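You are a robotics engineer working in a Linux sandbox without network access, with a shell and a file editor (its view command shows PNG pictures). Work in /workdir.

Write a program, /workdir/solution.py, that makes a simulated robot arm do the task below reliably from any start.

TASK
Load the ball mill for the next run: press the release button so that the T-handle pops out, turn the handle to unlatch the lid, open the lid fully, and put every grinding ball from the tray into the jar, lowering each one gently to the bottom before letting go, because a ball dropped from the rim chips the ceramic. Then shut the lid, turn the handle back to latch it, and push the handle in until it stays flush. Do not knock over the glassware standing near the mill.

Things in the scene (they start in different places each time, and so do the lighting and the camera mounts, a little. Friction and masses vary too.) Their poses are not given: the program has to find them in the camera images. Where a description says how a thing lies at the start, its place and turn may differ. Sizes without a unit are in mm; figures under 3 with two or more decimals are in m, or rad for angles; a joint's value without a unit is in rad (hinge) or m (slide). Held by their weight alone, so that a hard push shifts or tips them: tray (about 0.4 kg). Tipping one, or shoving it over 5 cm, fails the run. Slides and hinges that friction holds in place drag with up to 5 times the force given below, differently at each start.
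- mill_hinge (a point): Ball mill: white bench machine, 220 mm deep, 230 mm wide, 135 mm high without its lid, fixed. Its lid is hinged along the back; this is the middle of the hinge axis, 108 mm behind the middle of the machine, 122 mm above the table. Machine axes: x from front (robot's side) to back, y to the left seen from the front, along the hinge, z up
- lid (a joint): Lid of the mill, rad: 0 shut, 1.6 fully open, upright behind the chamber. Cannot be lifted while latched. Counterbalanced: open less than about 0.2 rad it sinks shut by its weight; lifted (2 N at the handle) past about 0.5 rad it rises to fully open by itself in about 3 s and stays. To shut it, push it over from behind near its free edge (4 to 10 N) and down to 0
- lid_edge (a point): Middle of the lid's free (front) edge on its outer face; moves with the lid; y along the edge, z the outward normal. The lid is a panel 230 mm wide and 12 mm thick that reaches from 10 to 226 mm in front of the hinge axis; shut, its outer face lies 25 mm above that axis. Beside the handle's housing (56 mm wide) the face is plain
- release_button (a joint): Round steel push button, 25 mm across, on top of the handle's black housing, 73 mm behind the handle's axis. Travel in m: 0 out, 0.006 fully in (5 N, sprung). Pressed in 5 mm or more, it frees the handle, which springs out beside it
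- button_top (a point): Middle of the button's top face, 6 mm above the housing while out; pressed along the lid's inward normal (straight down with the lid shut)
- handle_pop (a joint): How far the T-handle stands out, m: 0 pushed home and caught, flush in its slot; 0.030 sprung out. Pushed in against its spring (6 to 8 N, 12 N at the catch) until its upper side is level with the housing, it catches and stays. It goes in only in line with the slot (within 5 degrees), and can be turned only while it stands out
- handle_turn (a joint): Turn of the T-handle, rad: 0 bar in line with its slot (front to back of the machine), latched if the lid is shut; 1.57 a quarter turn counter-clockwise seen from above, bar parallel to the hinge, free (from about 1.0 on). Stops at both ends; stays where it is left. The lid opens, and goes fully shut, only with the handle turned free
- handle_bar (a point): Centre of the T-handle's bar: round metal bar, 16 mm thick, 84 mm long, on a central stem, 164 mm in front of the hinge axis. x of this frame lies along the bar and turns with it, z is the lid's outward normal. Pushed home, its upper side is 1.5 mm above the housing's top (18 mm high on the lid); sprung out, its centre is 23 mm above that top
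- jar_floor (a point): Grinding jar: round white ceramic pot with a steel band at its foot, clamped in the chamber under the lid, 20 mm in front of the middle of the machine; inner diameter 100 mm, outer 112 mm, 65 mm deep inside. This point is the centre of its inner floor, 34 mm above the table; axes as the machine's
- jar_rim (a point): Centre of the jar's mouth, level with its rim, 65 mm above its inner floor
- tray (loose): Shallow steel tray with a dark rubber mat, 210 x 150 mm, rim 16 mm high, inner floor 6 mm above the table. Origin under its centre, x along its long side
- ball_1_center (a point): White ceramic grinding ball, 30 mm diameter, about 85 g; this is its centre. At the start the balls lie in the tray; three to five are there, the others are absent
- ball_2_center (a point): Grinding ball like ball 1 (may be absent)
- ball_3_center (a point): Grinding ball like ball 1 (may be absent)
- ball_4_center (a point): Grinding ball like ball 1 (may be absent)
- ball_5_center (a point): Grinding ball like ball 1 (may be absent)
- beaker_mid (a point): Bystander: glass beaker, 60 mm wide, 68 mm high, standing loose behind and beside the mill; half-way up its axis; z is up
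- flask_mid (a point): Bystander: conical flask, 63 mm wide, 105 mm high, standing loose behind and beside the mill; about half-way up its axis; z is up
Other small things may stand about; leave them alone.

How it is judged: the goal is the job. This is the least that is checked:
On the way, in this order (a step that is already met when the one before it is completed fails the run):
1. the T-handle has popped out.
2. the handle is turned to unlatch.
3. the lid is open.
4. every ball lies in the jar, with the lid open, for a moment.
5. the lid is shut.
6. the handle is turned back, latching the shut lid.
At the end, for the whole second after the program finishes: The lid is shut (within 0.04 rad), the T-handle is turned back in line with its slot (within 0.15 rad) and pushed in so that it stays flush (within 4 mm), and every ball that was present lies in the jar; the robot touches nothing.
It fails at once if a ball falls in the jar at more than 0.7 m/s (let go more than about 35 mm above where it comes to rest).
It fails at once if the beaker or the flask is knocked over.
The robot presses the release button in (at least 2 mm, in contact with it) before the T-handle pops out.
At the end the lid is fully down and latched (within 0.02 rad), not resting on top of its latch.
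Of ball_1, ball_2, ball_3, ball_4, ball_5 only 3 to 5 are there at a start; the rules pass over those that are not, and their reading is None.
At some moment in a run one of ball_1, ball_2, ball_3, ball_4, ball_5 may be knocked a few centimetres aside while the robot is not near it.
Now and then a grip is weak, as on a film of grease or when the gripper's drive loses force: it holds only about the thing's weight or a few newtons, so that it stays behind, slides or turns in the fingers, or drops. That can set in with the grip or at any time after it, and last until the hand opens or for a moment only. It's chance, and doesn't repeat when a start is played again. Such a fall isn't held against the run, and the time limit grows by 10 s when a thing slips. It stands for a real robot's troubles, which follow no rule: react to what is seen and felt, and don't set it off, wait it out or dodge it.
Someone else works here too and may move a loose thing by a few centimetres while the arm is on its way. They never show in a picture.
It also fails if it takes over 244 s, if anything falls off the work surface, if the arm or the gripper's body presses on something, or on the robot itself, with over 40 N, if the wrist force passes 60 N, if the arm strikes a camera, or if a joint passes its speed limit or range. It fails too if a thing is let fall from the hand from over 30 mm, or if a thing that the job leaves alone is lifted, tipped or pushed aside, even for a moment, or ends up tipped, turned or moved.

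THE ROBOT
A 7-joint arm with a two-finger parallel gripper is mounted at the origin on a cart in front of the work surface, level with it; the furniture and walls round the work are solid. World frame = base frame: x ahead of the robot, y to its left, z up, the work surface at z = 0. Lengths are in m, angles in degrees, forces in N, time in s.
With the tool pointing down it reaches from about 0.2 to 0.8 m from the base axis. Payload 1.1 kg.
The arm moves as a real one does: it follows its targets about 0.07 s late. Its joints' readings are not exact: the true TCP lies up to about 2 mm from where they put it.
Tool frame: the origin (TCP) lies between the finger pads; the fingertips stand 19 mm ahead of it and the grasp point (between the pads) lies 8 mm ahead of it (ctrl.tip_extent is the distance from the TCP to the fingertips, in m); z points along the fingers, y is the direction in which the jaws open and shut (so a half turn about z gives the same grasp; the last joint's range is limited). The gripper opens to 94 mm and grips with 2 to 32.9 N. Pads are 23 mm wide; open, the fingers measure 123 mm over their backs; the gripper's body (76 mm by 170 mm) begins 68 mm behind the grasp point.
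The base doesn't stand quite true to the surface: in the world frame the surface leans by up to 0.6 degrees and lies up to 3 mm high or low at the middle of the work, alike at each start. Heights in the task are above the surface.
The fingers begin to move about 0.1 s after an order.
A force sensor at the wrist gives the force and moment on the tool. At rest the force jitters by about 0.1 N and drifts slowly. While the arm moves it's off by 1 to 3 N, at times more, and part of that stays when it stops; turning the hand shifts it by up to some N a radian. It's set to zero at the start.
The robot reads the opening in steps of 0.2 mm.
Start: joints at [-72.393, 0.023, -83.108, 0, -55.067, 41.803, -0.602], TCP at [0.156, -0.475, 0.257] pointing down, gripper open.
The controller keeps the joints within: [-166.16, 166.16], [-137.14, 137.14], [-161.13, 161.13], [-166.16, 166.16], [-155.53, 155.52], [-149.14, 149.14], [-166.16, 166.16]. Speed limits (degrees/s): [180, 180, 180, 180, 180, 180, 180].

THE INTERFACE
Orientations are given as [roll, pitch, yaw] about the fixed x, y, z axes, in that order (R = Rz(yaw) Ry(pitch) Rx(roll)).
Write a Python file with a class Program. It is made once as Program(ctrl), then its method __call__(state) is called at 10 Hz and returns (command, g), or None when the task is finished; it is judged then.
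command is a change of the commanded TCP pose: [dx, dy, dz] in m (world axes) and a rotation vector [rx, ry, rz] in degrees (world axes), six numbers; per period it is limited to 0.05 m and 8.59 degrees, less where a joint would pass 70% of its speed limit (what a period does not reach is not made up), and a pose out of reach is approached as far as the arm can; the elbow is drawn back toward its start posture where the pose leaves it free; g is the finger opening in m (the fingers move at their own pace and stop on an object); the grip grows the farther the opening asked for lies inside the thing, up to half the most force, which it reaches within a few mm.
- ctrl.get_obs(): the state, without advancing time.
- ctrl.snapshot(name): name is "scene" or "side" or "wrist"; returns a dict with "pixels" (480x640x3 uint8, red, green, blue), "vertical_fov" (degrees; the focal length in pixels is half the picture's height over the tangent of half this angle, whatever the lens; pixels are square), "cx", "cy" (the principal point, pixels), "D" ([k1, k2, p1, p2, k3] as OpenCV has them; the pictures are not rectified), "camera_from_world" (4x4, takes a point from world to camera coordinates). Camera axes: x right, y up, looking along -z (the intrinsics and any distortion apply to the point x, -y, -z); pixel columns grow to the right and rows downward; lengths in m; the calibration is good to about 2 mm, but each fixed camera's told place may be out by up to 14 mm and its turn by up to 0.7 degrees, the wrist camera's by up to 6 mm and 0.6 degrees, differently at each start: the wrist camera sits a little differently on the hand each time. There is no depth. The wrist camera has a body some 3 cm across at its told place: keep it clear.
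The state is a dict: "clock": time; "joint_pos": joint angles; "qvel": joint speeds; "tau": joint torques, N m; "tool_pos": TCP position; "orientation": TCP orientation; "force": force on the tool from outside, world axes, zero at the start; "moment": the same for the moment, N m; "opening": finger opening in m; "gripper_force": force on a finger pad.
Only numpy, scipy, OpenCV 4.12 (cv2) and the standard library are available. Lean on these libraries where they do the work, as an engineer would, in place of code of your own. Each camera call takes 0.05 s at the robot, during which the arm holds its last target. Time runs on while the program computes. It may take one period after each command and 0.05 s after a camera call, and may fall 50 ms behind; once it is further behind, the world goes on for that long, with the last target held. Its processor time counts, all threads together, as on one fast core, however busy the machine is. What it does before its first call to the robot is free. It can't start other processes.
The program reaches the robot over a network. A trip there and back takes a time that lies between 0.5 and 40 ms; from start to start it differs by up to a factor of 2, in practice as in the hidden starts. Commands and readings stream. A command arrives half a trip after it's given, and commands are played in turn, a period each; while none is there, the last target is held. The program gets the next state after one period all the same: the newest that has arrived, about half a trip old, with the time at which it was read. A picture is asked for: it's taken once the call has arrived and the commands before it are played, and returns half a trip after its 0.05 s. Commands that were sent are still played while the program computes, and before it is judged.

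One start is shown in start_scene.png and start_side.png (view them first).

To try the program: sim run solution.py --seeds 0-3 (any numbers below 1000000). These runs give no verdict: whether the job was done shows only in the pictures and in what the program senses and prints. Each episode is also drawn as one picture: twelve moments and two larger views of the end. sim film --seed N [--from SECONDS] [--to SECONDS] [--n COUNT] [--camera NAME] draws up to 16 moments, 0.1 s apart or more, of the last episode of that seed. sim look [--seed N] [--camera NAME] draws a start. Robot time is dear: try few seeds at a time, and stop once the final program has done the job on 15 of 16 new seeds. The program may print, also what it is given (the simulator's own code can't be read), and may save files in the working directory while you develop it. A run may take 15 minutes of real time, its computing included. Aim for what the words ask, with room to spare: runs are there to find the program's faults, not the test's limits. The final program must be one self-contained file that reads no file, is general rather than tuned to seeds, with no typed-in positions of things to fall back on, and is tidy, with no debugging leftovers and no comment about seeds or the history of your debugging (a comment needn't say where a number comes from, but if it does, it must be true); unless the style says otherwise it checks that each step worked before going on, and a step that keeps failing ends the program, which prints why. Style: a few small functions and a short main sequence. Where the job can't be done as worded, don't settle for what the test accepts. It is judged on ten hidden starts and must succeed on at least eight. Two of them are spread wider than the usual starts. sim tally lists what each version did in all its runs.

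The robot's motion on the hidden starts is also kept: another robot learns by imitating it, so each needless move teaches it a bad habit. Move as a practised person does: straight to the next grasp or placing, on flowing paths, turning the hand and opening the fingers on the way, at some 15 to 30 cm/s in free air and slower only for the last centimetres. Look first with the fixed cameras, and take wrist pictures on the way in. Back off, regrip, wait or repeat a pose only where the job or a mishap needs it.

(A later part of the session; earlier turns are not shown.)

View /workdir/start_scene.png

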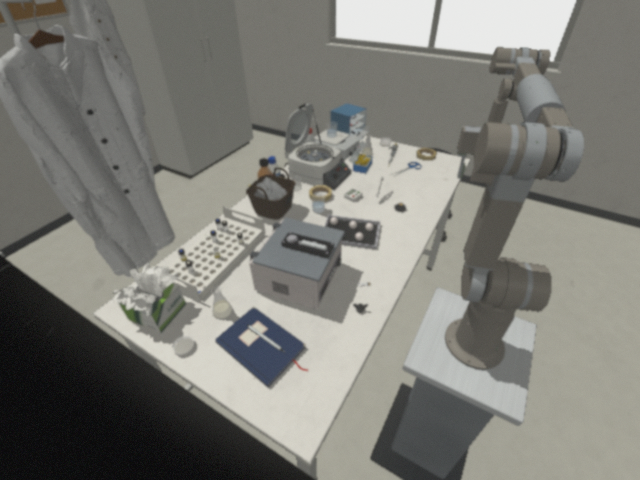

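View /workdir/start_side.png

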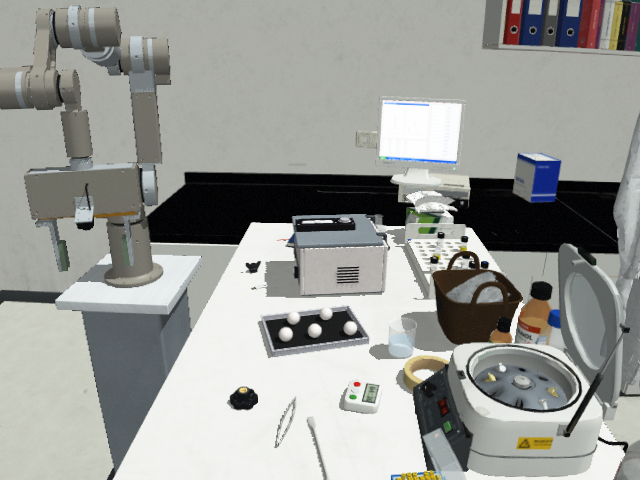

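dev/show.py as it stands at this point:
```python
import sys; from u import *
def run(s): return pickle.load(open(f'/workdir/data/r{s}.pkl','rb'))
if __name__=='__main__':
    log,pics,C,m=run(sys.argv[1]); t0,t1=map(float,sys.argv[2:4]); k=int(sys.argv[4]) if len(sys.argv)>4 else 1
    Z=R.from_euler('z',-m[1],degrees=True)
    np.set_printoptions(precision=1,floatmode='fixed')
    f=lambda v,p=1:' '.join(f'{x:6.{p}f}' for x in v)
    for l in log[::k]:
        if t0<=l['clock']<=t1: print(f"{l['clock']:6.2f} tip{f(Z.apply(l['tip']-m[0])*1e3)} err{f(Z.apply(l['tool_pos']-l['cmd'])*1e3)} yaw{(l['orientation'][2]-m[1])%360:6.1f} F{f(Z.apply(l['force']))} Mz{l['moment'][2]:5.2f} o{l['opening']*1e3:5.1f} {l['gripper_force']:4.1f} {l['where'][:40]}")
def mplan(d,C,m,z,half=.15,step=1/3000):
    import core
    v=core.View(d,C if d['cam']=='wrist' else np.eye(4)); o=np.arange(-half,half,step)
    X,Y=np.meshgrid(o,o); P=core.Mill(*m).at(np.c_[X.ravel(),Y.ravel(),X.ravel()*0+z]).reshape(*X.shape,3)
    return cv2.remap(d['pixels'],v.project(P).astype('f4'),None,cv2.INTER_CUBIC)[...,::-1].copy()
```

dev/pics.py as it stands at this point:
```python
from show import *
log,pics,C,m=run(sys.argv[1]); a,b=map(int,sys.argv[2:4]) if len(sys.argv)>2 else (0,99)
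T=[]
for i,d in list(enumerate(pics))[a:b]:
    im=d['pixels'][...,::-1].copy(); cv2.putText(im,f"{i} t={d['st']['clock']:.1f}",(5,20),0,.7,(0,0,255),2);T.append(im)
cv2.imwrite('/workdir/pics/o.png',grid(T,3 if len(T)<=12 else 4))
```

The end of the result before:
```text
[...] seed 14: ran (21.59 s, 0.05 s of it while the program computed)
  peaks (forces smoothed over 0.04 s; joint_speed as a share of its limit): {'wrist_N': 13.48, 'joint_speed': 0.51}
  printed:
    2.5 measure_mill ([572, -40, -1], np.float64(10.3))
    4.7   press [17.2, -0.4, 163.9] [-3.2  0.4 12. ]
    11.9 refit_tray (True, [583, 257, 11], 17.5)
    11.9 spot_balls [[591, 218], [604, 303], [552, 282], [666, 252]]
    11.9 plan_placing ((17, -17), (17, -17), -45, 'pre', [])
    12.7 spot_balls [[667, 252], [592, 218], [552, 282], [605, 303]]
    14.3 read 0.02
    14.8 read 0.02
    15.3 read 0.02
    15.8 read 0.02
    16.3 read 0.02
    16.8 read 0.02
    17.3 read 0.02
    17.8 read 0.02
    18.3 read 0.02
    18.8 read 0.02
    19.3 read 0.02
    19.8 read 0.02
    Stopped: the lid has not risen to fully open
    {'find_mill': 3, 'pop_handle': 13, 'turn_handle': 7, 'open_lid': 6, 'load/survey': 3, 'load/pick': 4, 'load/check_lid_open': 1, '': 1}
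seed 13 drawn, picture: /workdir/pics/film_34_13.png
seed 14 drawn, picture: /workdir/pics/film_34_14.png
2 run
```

```bash
cd /workdir/dev; python3 show.py 14 4.5 11; python3 show.py 13 41.8 44; python3 show.py 13 69.8 73.5 2; python3 show.py 13 29.6 32.2 2
```

```bash
cd /workdir; sim film --seed 14 --from 6 --to 12 --n 12 --camera side
```

```text
  4.51 tip  17.2   -0.4  165.5 err   0.2   -0.4    4.1 yaw 180.0 F  -0.5    0.2    4.6 Mz-0.00 o  0.4  2.0 pop_handle/_press/press
  4.61 tip  17.2   -0.4  164.0 err   0.1   -0.4    3.4 yaw 180.0 F  -2.2    0.7    9.7 Mz-0.03 o  0.4  4.8 pop_handle/_press/press
  4.71 tip  17.2   -0.4  163.9 err   0.1   -0.4   -0.3 yaw 180.0 F  -3.1    0.9   12.0 Mz-0.05 o  0.4  6.0 pop_handle/go
  4.81 tip  17.2   -0.4  163.9 err   0.1   -0.4   -2.1 yaw 180.0 F  -3.7    1.2   12.9 Mz-0.04 o  0.4  6.5 pop_handle/go
  4.91 tip  17.2   -0.4  163.9 err   0.1   -0.4   -5.6 yaw 180.0 F  -2.3    0.8   12.1 Mz-0.02 o  0.4  6.0 pop_handle/go
  5.01 tip  17.2   -0.4  164.1 err   0.1   -0.4  -10.2 yaw 180.0 F   0.7   -0.3    5.3 Mz 0.00 o  0.4  2.6 pop_handle/wait
  5.11 tip  17.1   -0.4  165.9 err   1.0   -0.4  -13.1 yaw 180.0 F   2.5   -0.6    3.5 Mz 0.01 o  0.4  1.8 pop_handle/grip_bar/go
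  5.21 tip  17.1   -0.3  169.9 err   3.6   -0.4  -12.5 yaw 180.0 F   1.9   -0.1    1.8 Mz 0.02 o  0.4  0.8 pop_handle/grip_bar/go
  5.31 tip  13.8    0.5  173.8 err   5.7    0.4   -9.9 yaw 180.0 F  -0.1    0.1   -0.9 Mz 0.01 o 13.1  0.0 pop_handle/grip_bar/go
  5.41 tip  12.4    0.8  180.8 err  11.9    0.8   -2.9 yaw 180.0 F  -0.3   -0.2   -0.4 Mz 0.00 o 32.3  0.0 pop_handle/grip_bar/go
  5.51 tip   8.6    1.8  186.7 err  17.6    1.8    3.9 yaw 180.2 F   0.3    0.6    0.1 Mz 0.01 o 39.0  0.0 pop_handle/grip_bar/go
  5.61 tip  -0.6    2.7  186.3 err  18.8    2.7    4.3 yaw 180.3 F   0.8   -0.9   -0.8 Mz 0.02 o 39.8  0.0 pop_handle/grip_bar/go
  5.71 tip -11.8    1.9  184.4 err  18.0    2.0    3.3 yaw 180.2 F   0.2    0.2   -0.2 Mz 0.01 o 40.0  0.0 pop_handle/grip_bar/go
  5.81 tip -22.7    1.5  183.4 err  16.7    1.5    3.1 yaw 180.2 F  -0.3    0.1    0.0 Mz-0.00 o 40.0  0.0 pop_handle/grip_bar/wait
  5.91 tip -32.9    1.2  182.7 err  14.4    1.2    3.0 yaw 180.2 F  -0.2    1.0   -0.9 Mz 0.00 o 40.0  0.0 pop_handle/grip_bar/wait
  6.01 tip -42.2    0.7  181.8 err  10.3    0.7    2.5 yaw 180.1 F  -0.8   -0.1    0.5 Mz 0.00 o 40.0  0.0 pop_handle/grip_bar/wait
  6.11 tip -49.3    0.2  180.9 err   5.8    0.2    1.9 yaw 180.1 F  -0.3    0.9   -0.6 Mz 0.01 o 40.0  0.0 pop_handle/grip_bar/wait
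  6.21 tip -53.7   -0.3  180.4 err   2.3   -0.2    1.4 yaw 180.0 F   0.7    0.5   -0.4 Mz 0.01 o 40.0  0.0 pop_handle/grip_bar/wait
  6.31 tip -55.6   -0.5  180.1 err   0.4   -0.4    1.1 yaw 180.0 F  -0.4    0.6   -0.1 Mz 0.00 o 40.0  0.0 pop_handle/grip_bar/wait
  6.41 tip -56.0   -0.5  179.8 err  -0.0   -0.5    0.8 yaw 180.0 F   0.0    0.3   -0.1 Mz-0.00 o 27.3  0.0 pop_handle/grip_bar/wait
  6.51 tip -56.0   -0.5  179.8 err  -0.0   -0.5    0.8 yaw 180.0 F   0.1    1.0    0.1 Mz 0.03 o 15.8 16.4 pop_handle/grip_bar/wait
  6.61 tip -56.0   -0.5  179.8 err   0.0   -0.5    0.8 yaw 180.0 F  -0.0    1.0   -0.0 Mz 0.03 o 15.8 16.4 turn_handle/until
  6.71 tip -56.0   -0.5  179.8 err  -0.0   -0.5    0.8 yaw 180.2 F   0.0    1.1   -0.0 Mz-0.08 o 15.8 16.5 turn_handle/until
  6.81 tip -55.9   -0.5  179.8 err   0.0   -0.5    0.8 yaw 181.1 F  -0.2   -0.1   -0.8 Mz-0.43 o 15.8 16.6 turn_handle/until
  6.91 tip -55.9   -0.5  179.8 err   0.0   -0.5    0.8 yaw 183.5 F  -0.2   -0.5   -0.8 Mz-0.48 o 15.8 16.7 turn_handle/until
  7.01 tip -55.9   -0.5  179.8 err   0.0   -0.5    0.8 yaw 187.6 F  -0.4   -0.6   -0.7 Mz-0.49 o 15.8 16.8 turn_handle/until
  7.11 tip -56.0   -0.6  179.8 err   0.0   -0.6    0.8 yaw 193.2 F  -0.7   -1.6   -0.3 Mz-0.49 o 15.8 16.8 turn_handle/until
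  7.21 tip -55.9   -0.6  179.8 err   0.0   -0.6    0.8 yaw 199.8 F   0.3   -2.6   -0.2 Mz-0.50 o 16.0 16.8 turn_handle/until
  7.31 tip -56.0   -0.8  179.8 err  -0.0   -0.8    0.8 yaw 206.6 F   0.4   -0.3    0.1 Mz-0.49 o 16.0 16.8 turn_handle/until
  7.41 tip -56.0   -0.8  179.8 err   0.0   -0.8    0.8 yaw 213.5 F   1.7   -1.7   -0.6 Mz-0.51 o 16.0 16.8 turn_handle/until
  7.51 tip -56.0   -0.9  179.8 err   0.0   -0.9    0.8 yaw 220.4 F   1.4   -1.3   -1.0 Mz-0.49 o 16.0 16.8 turn_handle/until
  7.61 tip -55.9   -1.0  179.8 err   0.0   -1.0    0.8 yaw 227.4 F   1.1   -0.3   -1.7 Mz-0.49 o 16.0 16.9 turn_handle/until
  7.71 tip -55.9   -1.0  179.8 err  -0.1   -1.0    0.9 yaw 234.3 F   3.7   -2.4   -2.9 Mz-0.50 o 16.0 16.9 turn_handle/until
  7.81 tip -55.8   -1.1  179.8 err  -0.1   -1.1    0.9 yaw 241.2 F   2.7   -1.0   -1.9 Mz-0.50 o 16.0 16.9 turn_handle/until
  7.91 tip -55.8   -1.1  179.8 err  -0.1   -1.1    0.9 yaw 248.1 F   2.9   -1.9   -1.8 Mz-0.50 o 16.0 16.9 turn_handle/until
  8.01 tip -55.7   -1.2  179.8 err  -0.3   -1.1    0.9 yaw 254.8 F   4.7   -0.6   -1.2 Mz-0.50 o 16.0 16.9 turn_handle/until
  8.11 tip -55.6   -1.2  179.9 err  -0.6   -1.0    0.9 yaw 260.7 F   4.9   -2.2   -2.6 Mz-0.49 o 16.0 16.9 turn_handle/until
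  8.21 tip -55.6   -1.2  179.8 err  -1.0   -1.0    1.0 yaw 265.2 F   5.7   -1.7   -3.4 Mz-0.48 o 16.0 16.9 turn_handle/until
  8.31 tip -55.6   -1.2  179.9 err  -1.3   -0.9    1.1 yaw 268.0 F   5.4   -2.8   -2.9 Mz-0.47 o 16.0 16.9 turn_handle/until
  8.41 tip -55.5   -1.2  179.9 err  -1.9   -0.9    0.5 yaw 269.3 F   4.2   -2.4   -2.7 Mz-0.46 o 16.0 16.9 open_lid/until
  8.51 tip -55.5   -1.2  179.9 err  -3.2   -0.8   -1.5 yaw 269.7 F   4.7   -2.1   -2.8 Mz-0.46 o 16.0 16.8 open_lid/until
  8.61 tip -55.3   -1.3  180.5 err  -5.2   -0.8   -4.6 yaw 269.7 F   4.2   -1.2   -4.0 Mz-0.46 o 16.0 16.8 open_lid/until
  8.71 tip -54.2   -1.4  183.1 err  -7.2   -1.1   -7.7 yaw 269.7 F   3.0    2.7   -3.3 Mz-0.44 o 16.0 16.8 open_lid/until
  8.81 tip -52.4   -1.2  187.3 err  -9.2   -1.0  -10.6 yaw 269.7 F  -0.9   -0.0   -2.3 Mz-0.33 o 16.0 16.6 open_lid/until
  8.91 tip -49.7   -1.2  193.1 err -11.0   -1.0  -12.1 yaw 269.7 F  -1.9    1.1   -3.1 Mz-0.30 o 16.0 16.5 open_lid/until
  9.01 tip -46.2   -1.1  200.1 err -12.1   -1.0  -12.3 yaw 269.7 F  -2.5    1.8   -2.2 Mz-0.30 o 16.0 16.5 open_lid/until
  9.11 tip -41.9   -1.1  207.6 err -12.8   -1.0  -11.8 yaw 269.7 F  -3.8    2.9   -3.0 Mz-0.30 o 16.0 16.5 open_lid/until
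  9.21 tip -37.3   -1.0  214.9 err -13.4   -0.9  -11.3 yaw 269.7 F  -3.7    2.8   -1.6 Mz-0.31 o 16.0 16.5 open_lid/until
  9.31 tip -32.3   -0.9  222.0 err -13.8   -1.0  -10.7 yaw 269.7 F  -4.8    3.7   -0.7 Mz-0.32 o 16.0 16.5 open_lid/until
  9.41 tip -27.1   -0.9  228.8 err -14.6   -0.9  -10.1 yaw 269.7 F  -3.2    2.5   -1.4 Mz-0.33 o 16.0 16.5 open_lid/until
  9.51 tip -21.8   -0.8  235.1 err -15.6   -0.8   -9.6 yaw 269.7 F  -0.9    2.8   -2.1 Mz-0.32 o 16.0 16.5 open_lid/until
  9.61 tip -16.1   -0.7  241.1 err -16.5   -0.8   -9.1 yaw 269.7 F  -2.5    3.2   -1.9 Mz-0.33 o 16.2 16.5 open_lid/until
  9.71 tip  -9.9   -0.6  247.1 err -16.5   -0.8   -8.0 yaw 269.7 F  -1.7    3.2   -1.5 Mz-0.37 o 16.2 16.5 open_lid/until
  9.81 tip  -3.4   -0.5  252.7 err -15.1   -0.8   -6.3 yaw 269.7 F  -2.4    3.5   -0.3 Mz-0.39 o 16.2 16.5 open_lid/until
  9.91 tip   2.6   -0.4  257.5 err -12.3   -0.9   -4.0 yaw 269.7 F  -4.2    4.4    0.1 Mz-0.41 o 16.2 16.5 open_lid/until
 10.01 tip   7.5   -0.4  261.0 err  -9.4   -0.9   -3.9 yaw 269.7 F  -3.0    3.4    1.2 Mz-0.40 o 16.2 16.5 open_lid/go
 10.11 tip  11.3   -0.4  263.6 err  -7.3   -0.8   -7.9 yaw 269.8 F  -2.1    3.7    2.4 Mz-0.47 o 16.2 16.5 open_lid/go
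 10.21 tip  17.0   -1.8  267.3 err  -2.6   -2.2  -16.5 yaw 269.9 F  -0.0    0.2   -0.9 Mz 0.00 o 28.7  0.0 open_lid/go
 10.31 tip  18.8   -1.8  273.4 err   0.4   -2.1  -28.6 yaw 269.9 F   0.8    0.9   -1.6 Mz 0.01 o 41.8  0.0 open_lid/go
 10.41 tip  19.4   -1.9  284.9 err   5.0   -4.2  -36.8 yaw 269.9 F   0.6   -1.0   -0.9 Mz 0.01 o 43.8  0.0 load/survey/look_down_on/go
 10.51 tip  19.0    0.4  306.1 err  11.1   -8.0  -32.8 yaw 269.9 F  -0.3   -0.4    0.1 Mz-0.01 o 44.0  0.0 load/survey/look_down_on/go
 10.61 tip  16.9    3.7  330.3 err  16.3  -17.0  -19.3 yaw 269.0 F   0.3   -0.5    1.2 Mz-0.01 o 44.0  0.0 load/survey/look_down_on/go
 10.71 tip   9.9    9.5  348.2 err  16.2  -29.7   -6.1 yaw 266.4 F   0.8   -0.5   -0.0 Mz 0.03 o 44.0  0.0 load/survey/look_down_on/go
 10.81 tip   2.0   22.8  357.5 err  14.3  -39.0    2.6 yaw 262.4 F   1.3   -1.1    0.4 Mz 0.01 o 44.0  0.0 load/survey/look_down_on/go
 10.91 tip  -4.9   42.6  360.9 err  12.8  -43.8    7.3 yaw 257.1 F  -0.8    1.5    1.1 Mz 0.02 o 44.0  0.0 load/survey/look_down_on/go
 41.81 tip -42.9   18.5  164.2 err  -6.7    5.9   14.8 yaw 135.0 F  -0.3    0.0   -0.6 Mz 0.00 o 29.1 16.4 load/put/until
 41.91 tip -38.3   19.1  158.3 err  -6.6   13.0   19.8 yaw 135.2 F   0.2    2.2    0.1 Mz 0.02 o 29.1 16.4 load/put/until
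 42.01 tip -32.1   15.0  150.4 err  -4.3   14.9   23.9 yaw 135.4 F   0.2    1.1   -0.6 Mz 0.02 o 29.1 16.4 load/put/until
 42.11 tip -28.2    7.4  137.7 err  -2.9   11.7   23.7 yaw 135.3 F  -0.1    0.1   -1.8 Mz 0.02 o 29.1 16.4 load/put/until
 42.21 tip -25.9    0.2  123.6 err  -1.3    7.5   22.3 yaw 135.1 F   0.9    0.6   -1.4 Mz 0.00 o 29.1 16.5 load/put/until
 42.31 tip -24.6   -4.8  110.2 err   0.4    4.4   21.0 yaw 135.0 F   0.5   -0.3   -1.1 Mz 0.02 o 29.1 16.5 load/put/lower/until
 42.41 tip -24.5   -7.9   97.4 err   1.2    2.6   18.9 yaw 135.0 F   0.9    0.1   -0.0 Mz 0.02 o 29.1 16.5 load/put/lower/until
 42.51 tip -25.2   -9.8   85.7 err   0.9    1.6   15.5 yaw 135.0 F   1.0    0.2   -0.6 Mz 0.01 o 29.1 16.5 load/put/lower/until
 42.61 tip -26.0  -10.9   75.8 err   0.4    1.0   11.6 yaw 135.0 F   0.5   -0.7   -1.5 Mz 0.02 o 29.1 16.4 load/put/lower/until
 42.71 tip -26.4  -11.6   68.3 err   0.0    0.4    8.6 yaw 135.0 F   0.0    0.8   -0.5 Mz 0.01 o 29.1 16.4 load/put/lower/until
 42.81 tip -26.4  -12.0   63.1 err   0.0    0.1    7.1 yaw 135.0 F   0.0    0.2   -0.6 Mz 0.01 o 29.1 16.5 load/put/lower/until
 42.91 tip -26.3  -12.0   59.2 err   0.2    0.1    6.9 yaw 135.0 F   0.5    0.4   -1.1 Mz-0.00 o 29.1 16.5 load/put/lower/until
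 43.01 tip -26.1  -12.0   55.6 err   0.4    0.1    6.7 yaw 135.0 F   0.9    0.0   -0.7 Mz 0.01 o 29.1 16.4 load/put/lower/until
 43.11 tip -26.4  -11.9   51.9 err   0.0    0.1    5.8 yaw 135.0 F  -1.0    2.3    0.4 Mz 0.02 o 29.1 16.5 load/put/lower/until
 43.21 tip -27.8  -12.0   48.6 err  -1.3    0.1    4.4 yaw 135.0 F  -3.0    4.8    2.1 Mz 0.02 o 29.1 16.4 load/put/wait
 43.31 tip -28.7  -12.0   45.9 err  -2.1   -0.0    2.1 yaw 135.0 F  -3.9    5.6    1.9 Mz 0.02 o 29.1 16.5 load/put/go
 43.41 tip -25.5  -12.7   44.9 err   0.8   -0.7   -0.1 yaw 135.0 F   0.8    0.1   -0.1 Mz 0.00 o 33.3  0.0 load/put/go
 43.51 tip -25.5  -12.7   44.7 err   0.7   -1.0   -3.3 yaw 135.0 F   0.6   -0.2   -0.2 Mz 0.02 o 33.9  0.0 load/put/go
 43.61 tip -25.6  -12.7   44.8 err   0.5   -1.4   -9.5 yaw 135.0 F   0.8    0.2    0.2 Mz 0.01 o 34.1  0.0 load/go
 43.71 tip -26.6  -12.7   45.1 err  -0.6   -1.7  -19.9 yaw 135.0 F   3.7    2.8   -3.9 Mz 0.08 o 34.1  1.9 load/go
 43.81 tip -27.5  -12.6   50.8 err  -1.6   -1.8  -30.7 yaw 135.0 F   5.1    7.0   -8.4 Mz 0.03 o 33.9  4.4 load/go
 43.91 tip -27.9  -12.7   63.1 err  -2.0   -2.1  -40.1 yaw 135.0 F   4.0    4.9   -5.7 Mz 0.02 o 33.9  3.4 load/go
 69.87 tip -56.2    0.0  179.8 err  -0.2   -0.0    0.8 yaw 268.7 F   0.2    0.3    0.9 Mz 0.11 o 15.8 16.5 latch_lid/turn_handle/until
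 70.07 tip -56.3    0.1  179.8 err  -0.3    0.0    0.8 yaw 262.1 F  -1.6   -0.1    2.1 Mz 0.14 o 15.8 16.5 latch_lid/turn_handle/until
 70.27 tip -56.5    0.1  179.8 err  -0.5    0.0    0.8 yaw 249.8 F  -1.7    2.0    1.5 Mz 0.15 o 15.8 16.5 latch_lid/turn_handle/until
 70.47 tip -56.4    0.0  179.8 err  -0.3   -0.0    0.7 yaw 235.7 F   1.2   -0.4    1.2 Mz-0.04 o 20.2  0.0 latch_lid/turn_handle/until
 70.67 tip -57.0   -0.1  179.7 err  -0.3   -0.0    0.7 yaw 221.7 F  -4.9   -0.2    0.9 Mz 0.15 o 21.0  4.7 latch_lid/turn_handle/until
 70.87 tip -57.4    0.1  179.7 err   0.5   -0.0    0.5 yaw 207.6 F  -7.6    3.4    3.6 Mz 0.17 o 21.0  5.3 latch_lid/turn_handle/until
 71.07 tip -57.7    0.6  179.6 err   1.0    0.6    0.4 yaw 193.8 F  -6.6    1.1    2.0 Mz 0.18 o 21.0  4.8 latch_lid/turn_handle/until
 71.27 tip -57.9    0.9  179.6 err   1.6    0.9    0.3 yaw 183.2 F  -5.7    2.3    2.4 Mz 0.16 o 21.0  4.5 latch_lid/turn_handle/until
 71.47 tip -57.7    1.0  180.4 err   2.2    1.0    1.0 yaw 179.0 F  -3.9    2.6    1.5 Mz 0.15 o 21.0  4.1 latch_lid/turn_handle/wait
 71.67 tip -56.7    1.1  180.3 err   2.9    1.0    0.9 yaw 178.5 F   0.5   -0.0   -0.0 Mz-0.01 o 33.3  0.0 latch_lid/turn_handle/grip_bar/go
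 71.87 tip -58.2    0.9  180.3 err   0.2    0.8    1.1 yaw 179.6 F   0.6   -0.7    0.7 Mz-0.02 o 40.0  0.0 latch_lid/turn_handle/grip_bar/wait
 72.07 tip -58.2    0.8  180.3 err  -1.6    0.8    1.3 yaw 184.2 F   0.6   -0.3    0.5 Mz-0.01 o 40.0  0.0 latch_lid/turn_handle/grip_bar/wait
 72.27 tip -58.2    0.8  180.3 err  -2.2    0.8    1.3 yaw 189.2 F   1.1   -0.5   -0.2 Mz-0.02 o 40.0  0.0 latch_lid/turn_handle/grip_bar/wait
 72.47 tip -58.2    0.2  179.6 err  -2.2    0.2    0.6 yaw 190.7 F   0.1   -0.2   -0.3 Mz-0.00 o 27.3  0.0 latch_lid/turn_handle/grip_bar/wait
 72.67 tip -57.8    0.9  179.5 err  -1.8    0.9    0.5 yaw 190.9 F  -3.1    7.8    1.8 Mz 0.13 o 15.8 16.4 latch_lid/turn_handle/until
 72.87 tip -57.8    0.9  179.5 err  -1.6   -0.5    0.5 yaw 189.9 F  -2.8    8.0    2.0 Mz 0.14 o 15.8 16.4 latch_lid/turn_handle/until
 73.07 tip -57.9    1.3  179.5 err  -1.6   -0.8    0.5 yaw 185.2 F  -1.5    3.7    1.7 Mz 0.14 o 15.8 16.4 latch_lid/turn_handle/until
 73.27 tip -57.9    1.5  179.5 err  -1.6   -0.8    0.5 yaw 180.2 F  -2.3    2.7    1.3 Mz 0.14 o 15.8 16.4 latch_lid/turn_handle/until
 73.47 tip -57.8    1.6  179.4 err  -1.5   -0.6   -0.4 yaw 178.6 F  -4.0    1.0    1.9 Mz 0.21 o 15.8 16.4 stow_handle/go
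 29.70 tip -61.6 -176.8  173.2 err  -0.1  -19.1   29.0 yaw 111.8 F   0.7   -0.8    1.5 Mz 0.02 o 42.0  0.0 load/pick/go
 29.95 tip -58.7 -160.8  144.2 err   3.1   -9.8   38.7 yaw  99.7 F   0.6    1.0    2.3 Mz 0.02 o 42.0  0.0 load/pick/go
 30.15 tip -59.3 -153.0  103.2 err   3.6   -9.2   37.1 yaw  92.2 F   0.7    0.3   -1.2 Mz 0.00 o 42.0  0.0 load/pick/until
 30.35 tip -62.9 -147.8   61.9 err   0.6   -8.0   23.7 yaw  89.6 F   0.4   -0.1   -0.5 Mz 0.02 o 42.0  0.0 load/pick/until
 30.55 tip -63.7 -142.3   35.4 err  -0.1   -3.0   14.8 yaw  89.7 F   0.5   -0.5   -0.7 Mz 0.02 o 42.0  0.0 load/pick/until
 30.75 tip -63.4 -140.4   19.0 err   0.2   -1.1    9.2 yaw  89.9 F   0.6   -1.2    0.3 Mz 0.02 o 42.0  0.0 load/pick/until
 30.95 tip -63.6 -139.8    9.7 err   0.1   -0.5    2.7 yaw  90.0 F   0.3   -0.0   -0.3 Mz 0.01 o 42.0  0.0 load/pick/wait
 31.15 tip -63.4 -139.8    7.9 err   0.3   -0.4    0.9 yaw  90.0 F   1.7    0.1    0.2 Mz-0.02 o 29.5  4.6 load/pick/wait
 31.35 tip -63.4 -139.7    7.9 err   0.3   -0.6   -7.5 yaw  90.0 F   0.2   -0.5    0.5 Mz 0.03 o 28.9 16.5 load/put/until
 31.55 tip -63.8 -138.2   15.8 err  -0.1    0.4  -31.2 yaw  91.6 F   1.0    0.8   -2.6 Mz 0.01 o 28.9 16.4 load/put/until
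 31.75 tip -67.4 -137.3   50.0 err  -3.5    1.0  -45.1 yaw  96.8 F   1.2    1.0   -2.1 Mz 0.02 o 28.9 16.4 load/put/until
 31.95 tip -66.1 -137.5   99.5 err  -3.0   -4.9  -40.1 yaw 103.8 F  -0.6    0.8   -2.7 Mz 0.02 o 28.9 16.4 load/put/until
 32.15 tip -64.2 -129.8  141.4 err  -4.1  -23.2  -22.1 yaw 110.6 F   1.1    0.6   -1.6 Mz 0.02 o 28.9 16.4 load/put/until
```

```text
picture: /workdir/pics/part_0_14.png
```

View /workdir/pics/part_0_14.png

```bash
cd /workdir/dev; python3 pics.py 14 1 8
```

View /workdir/pics/o.png

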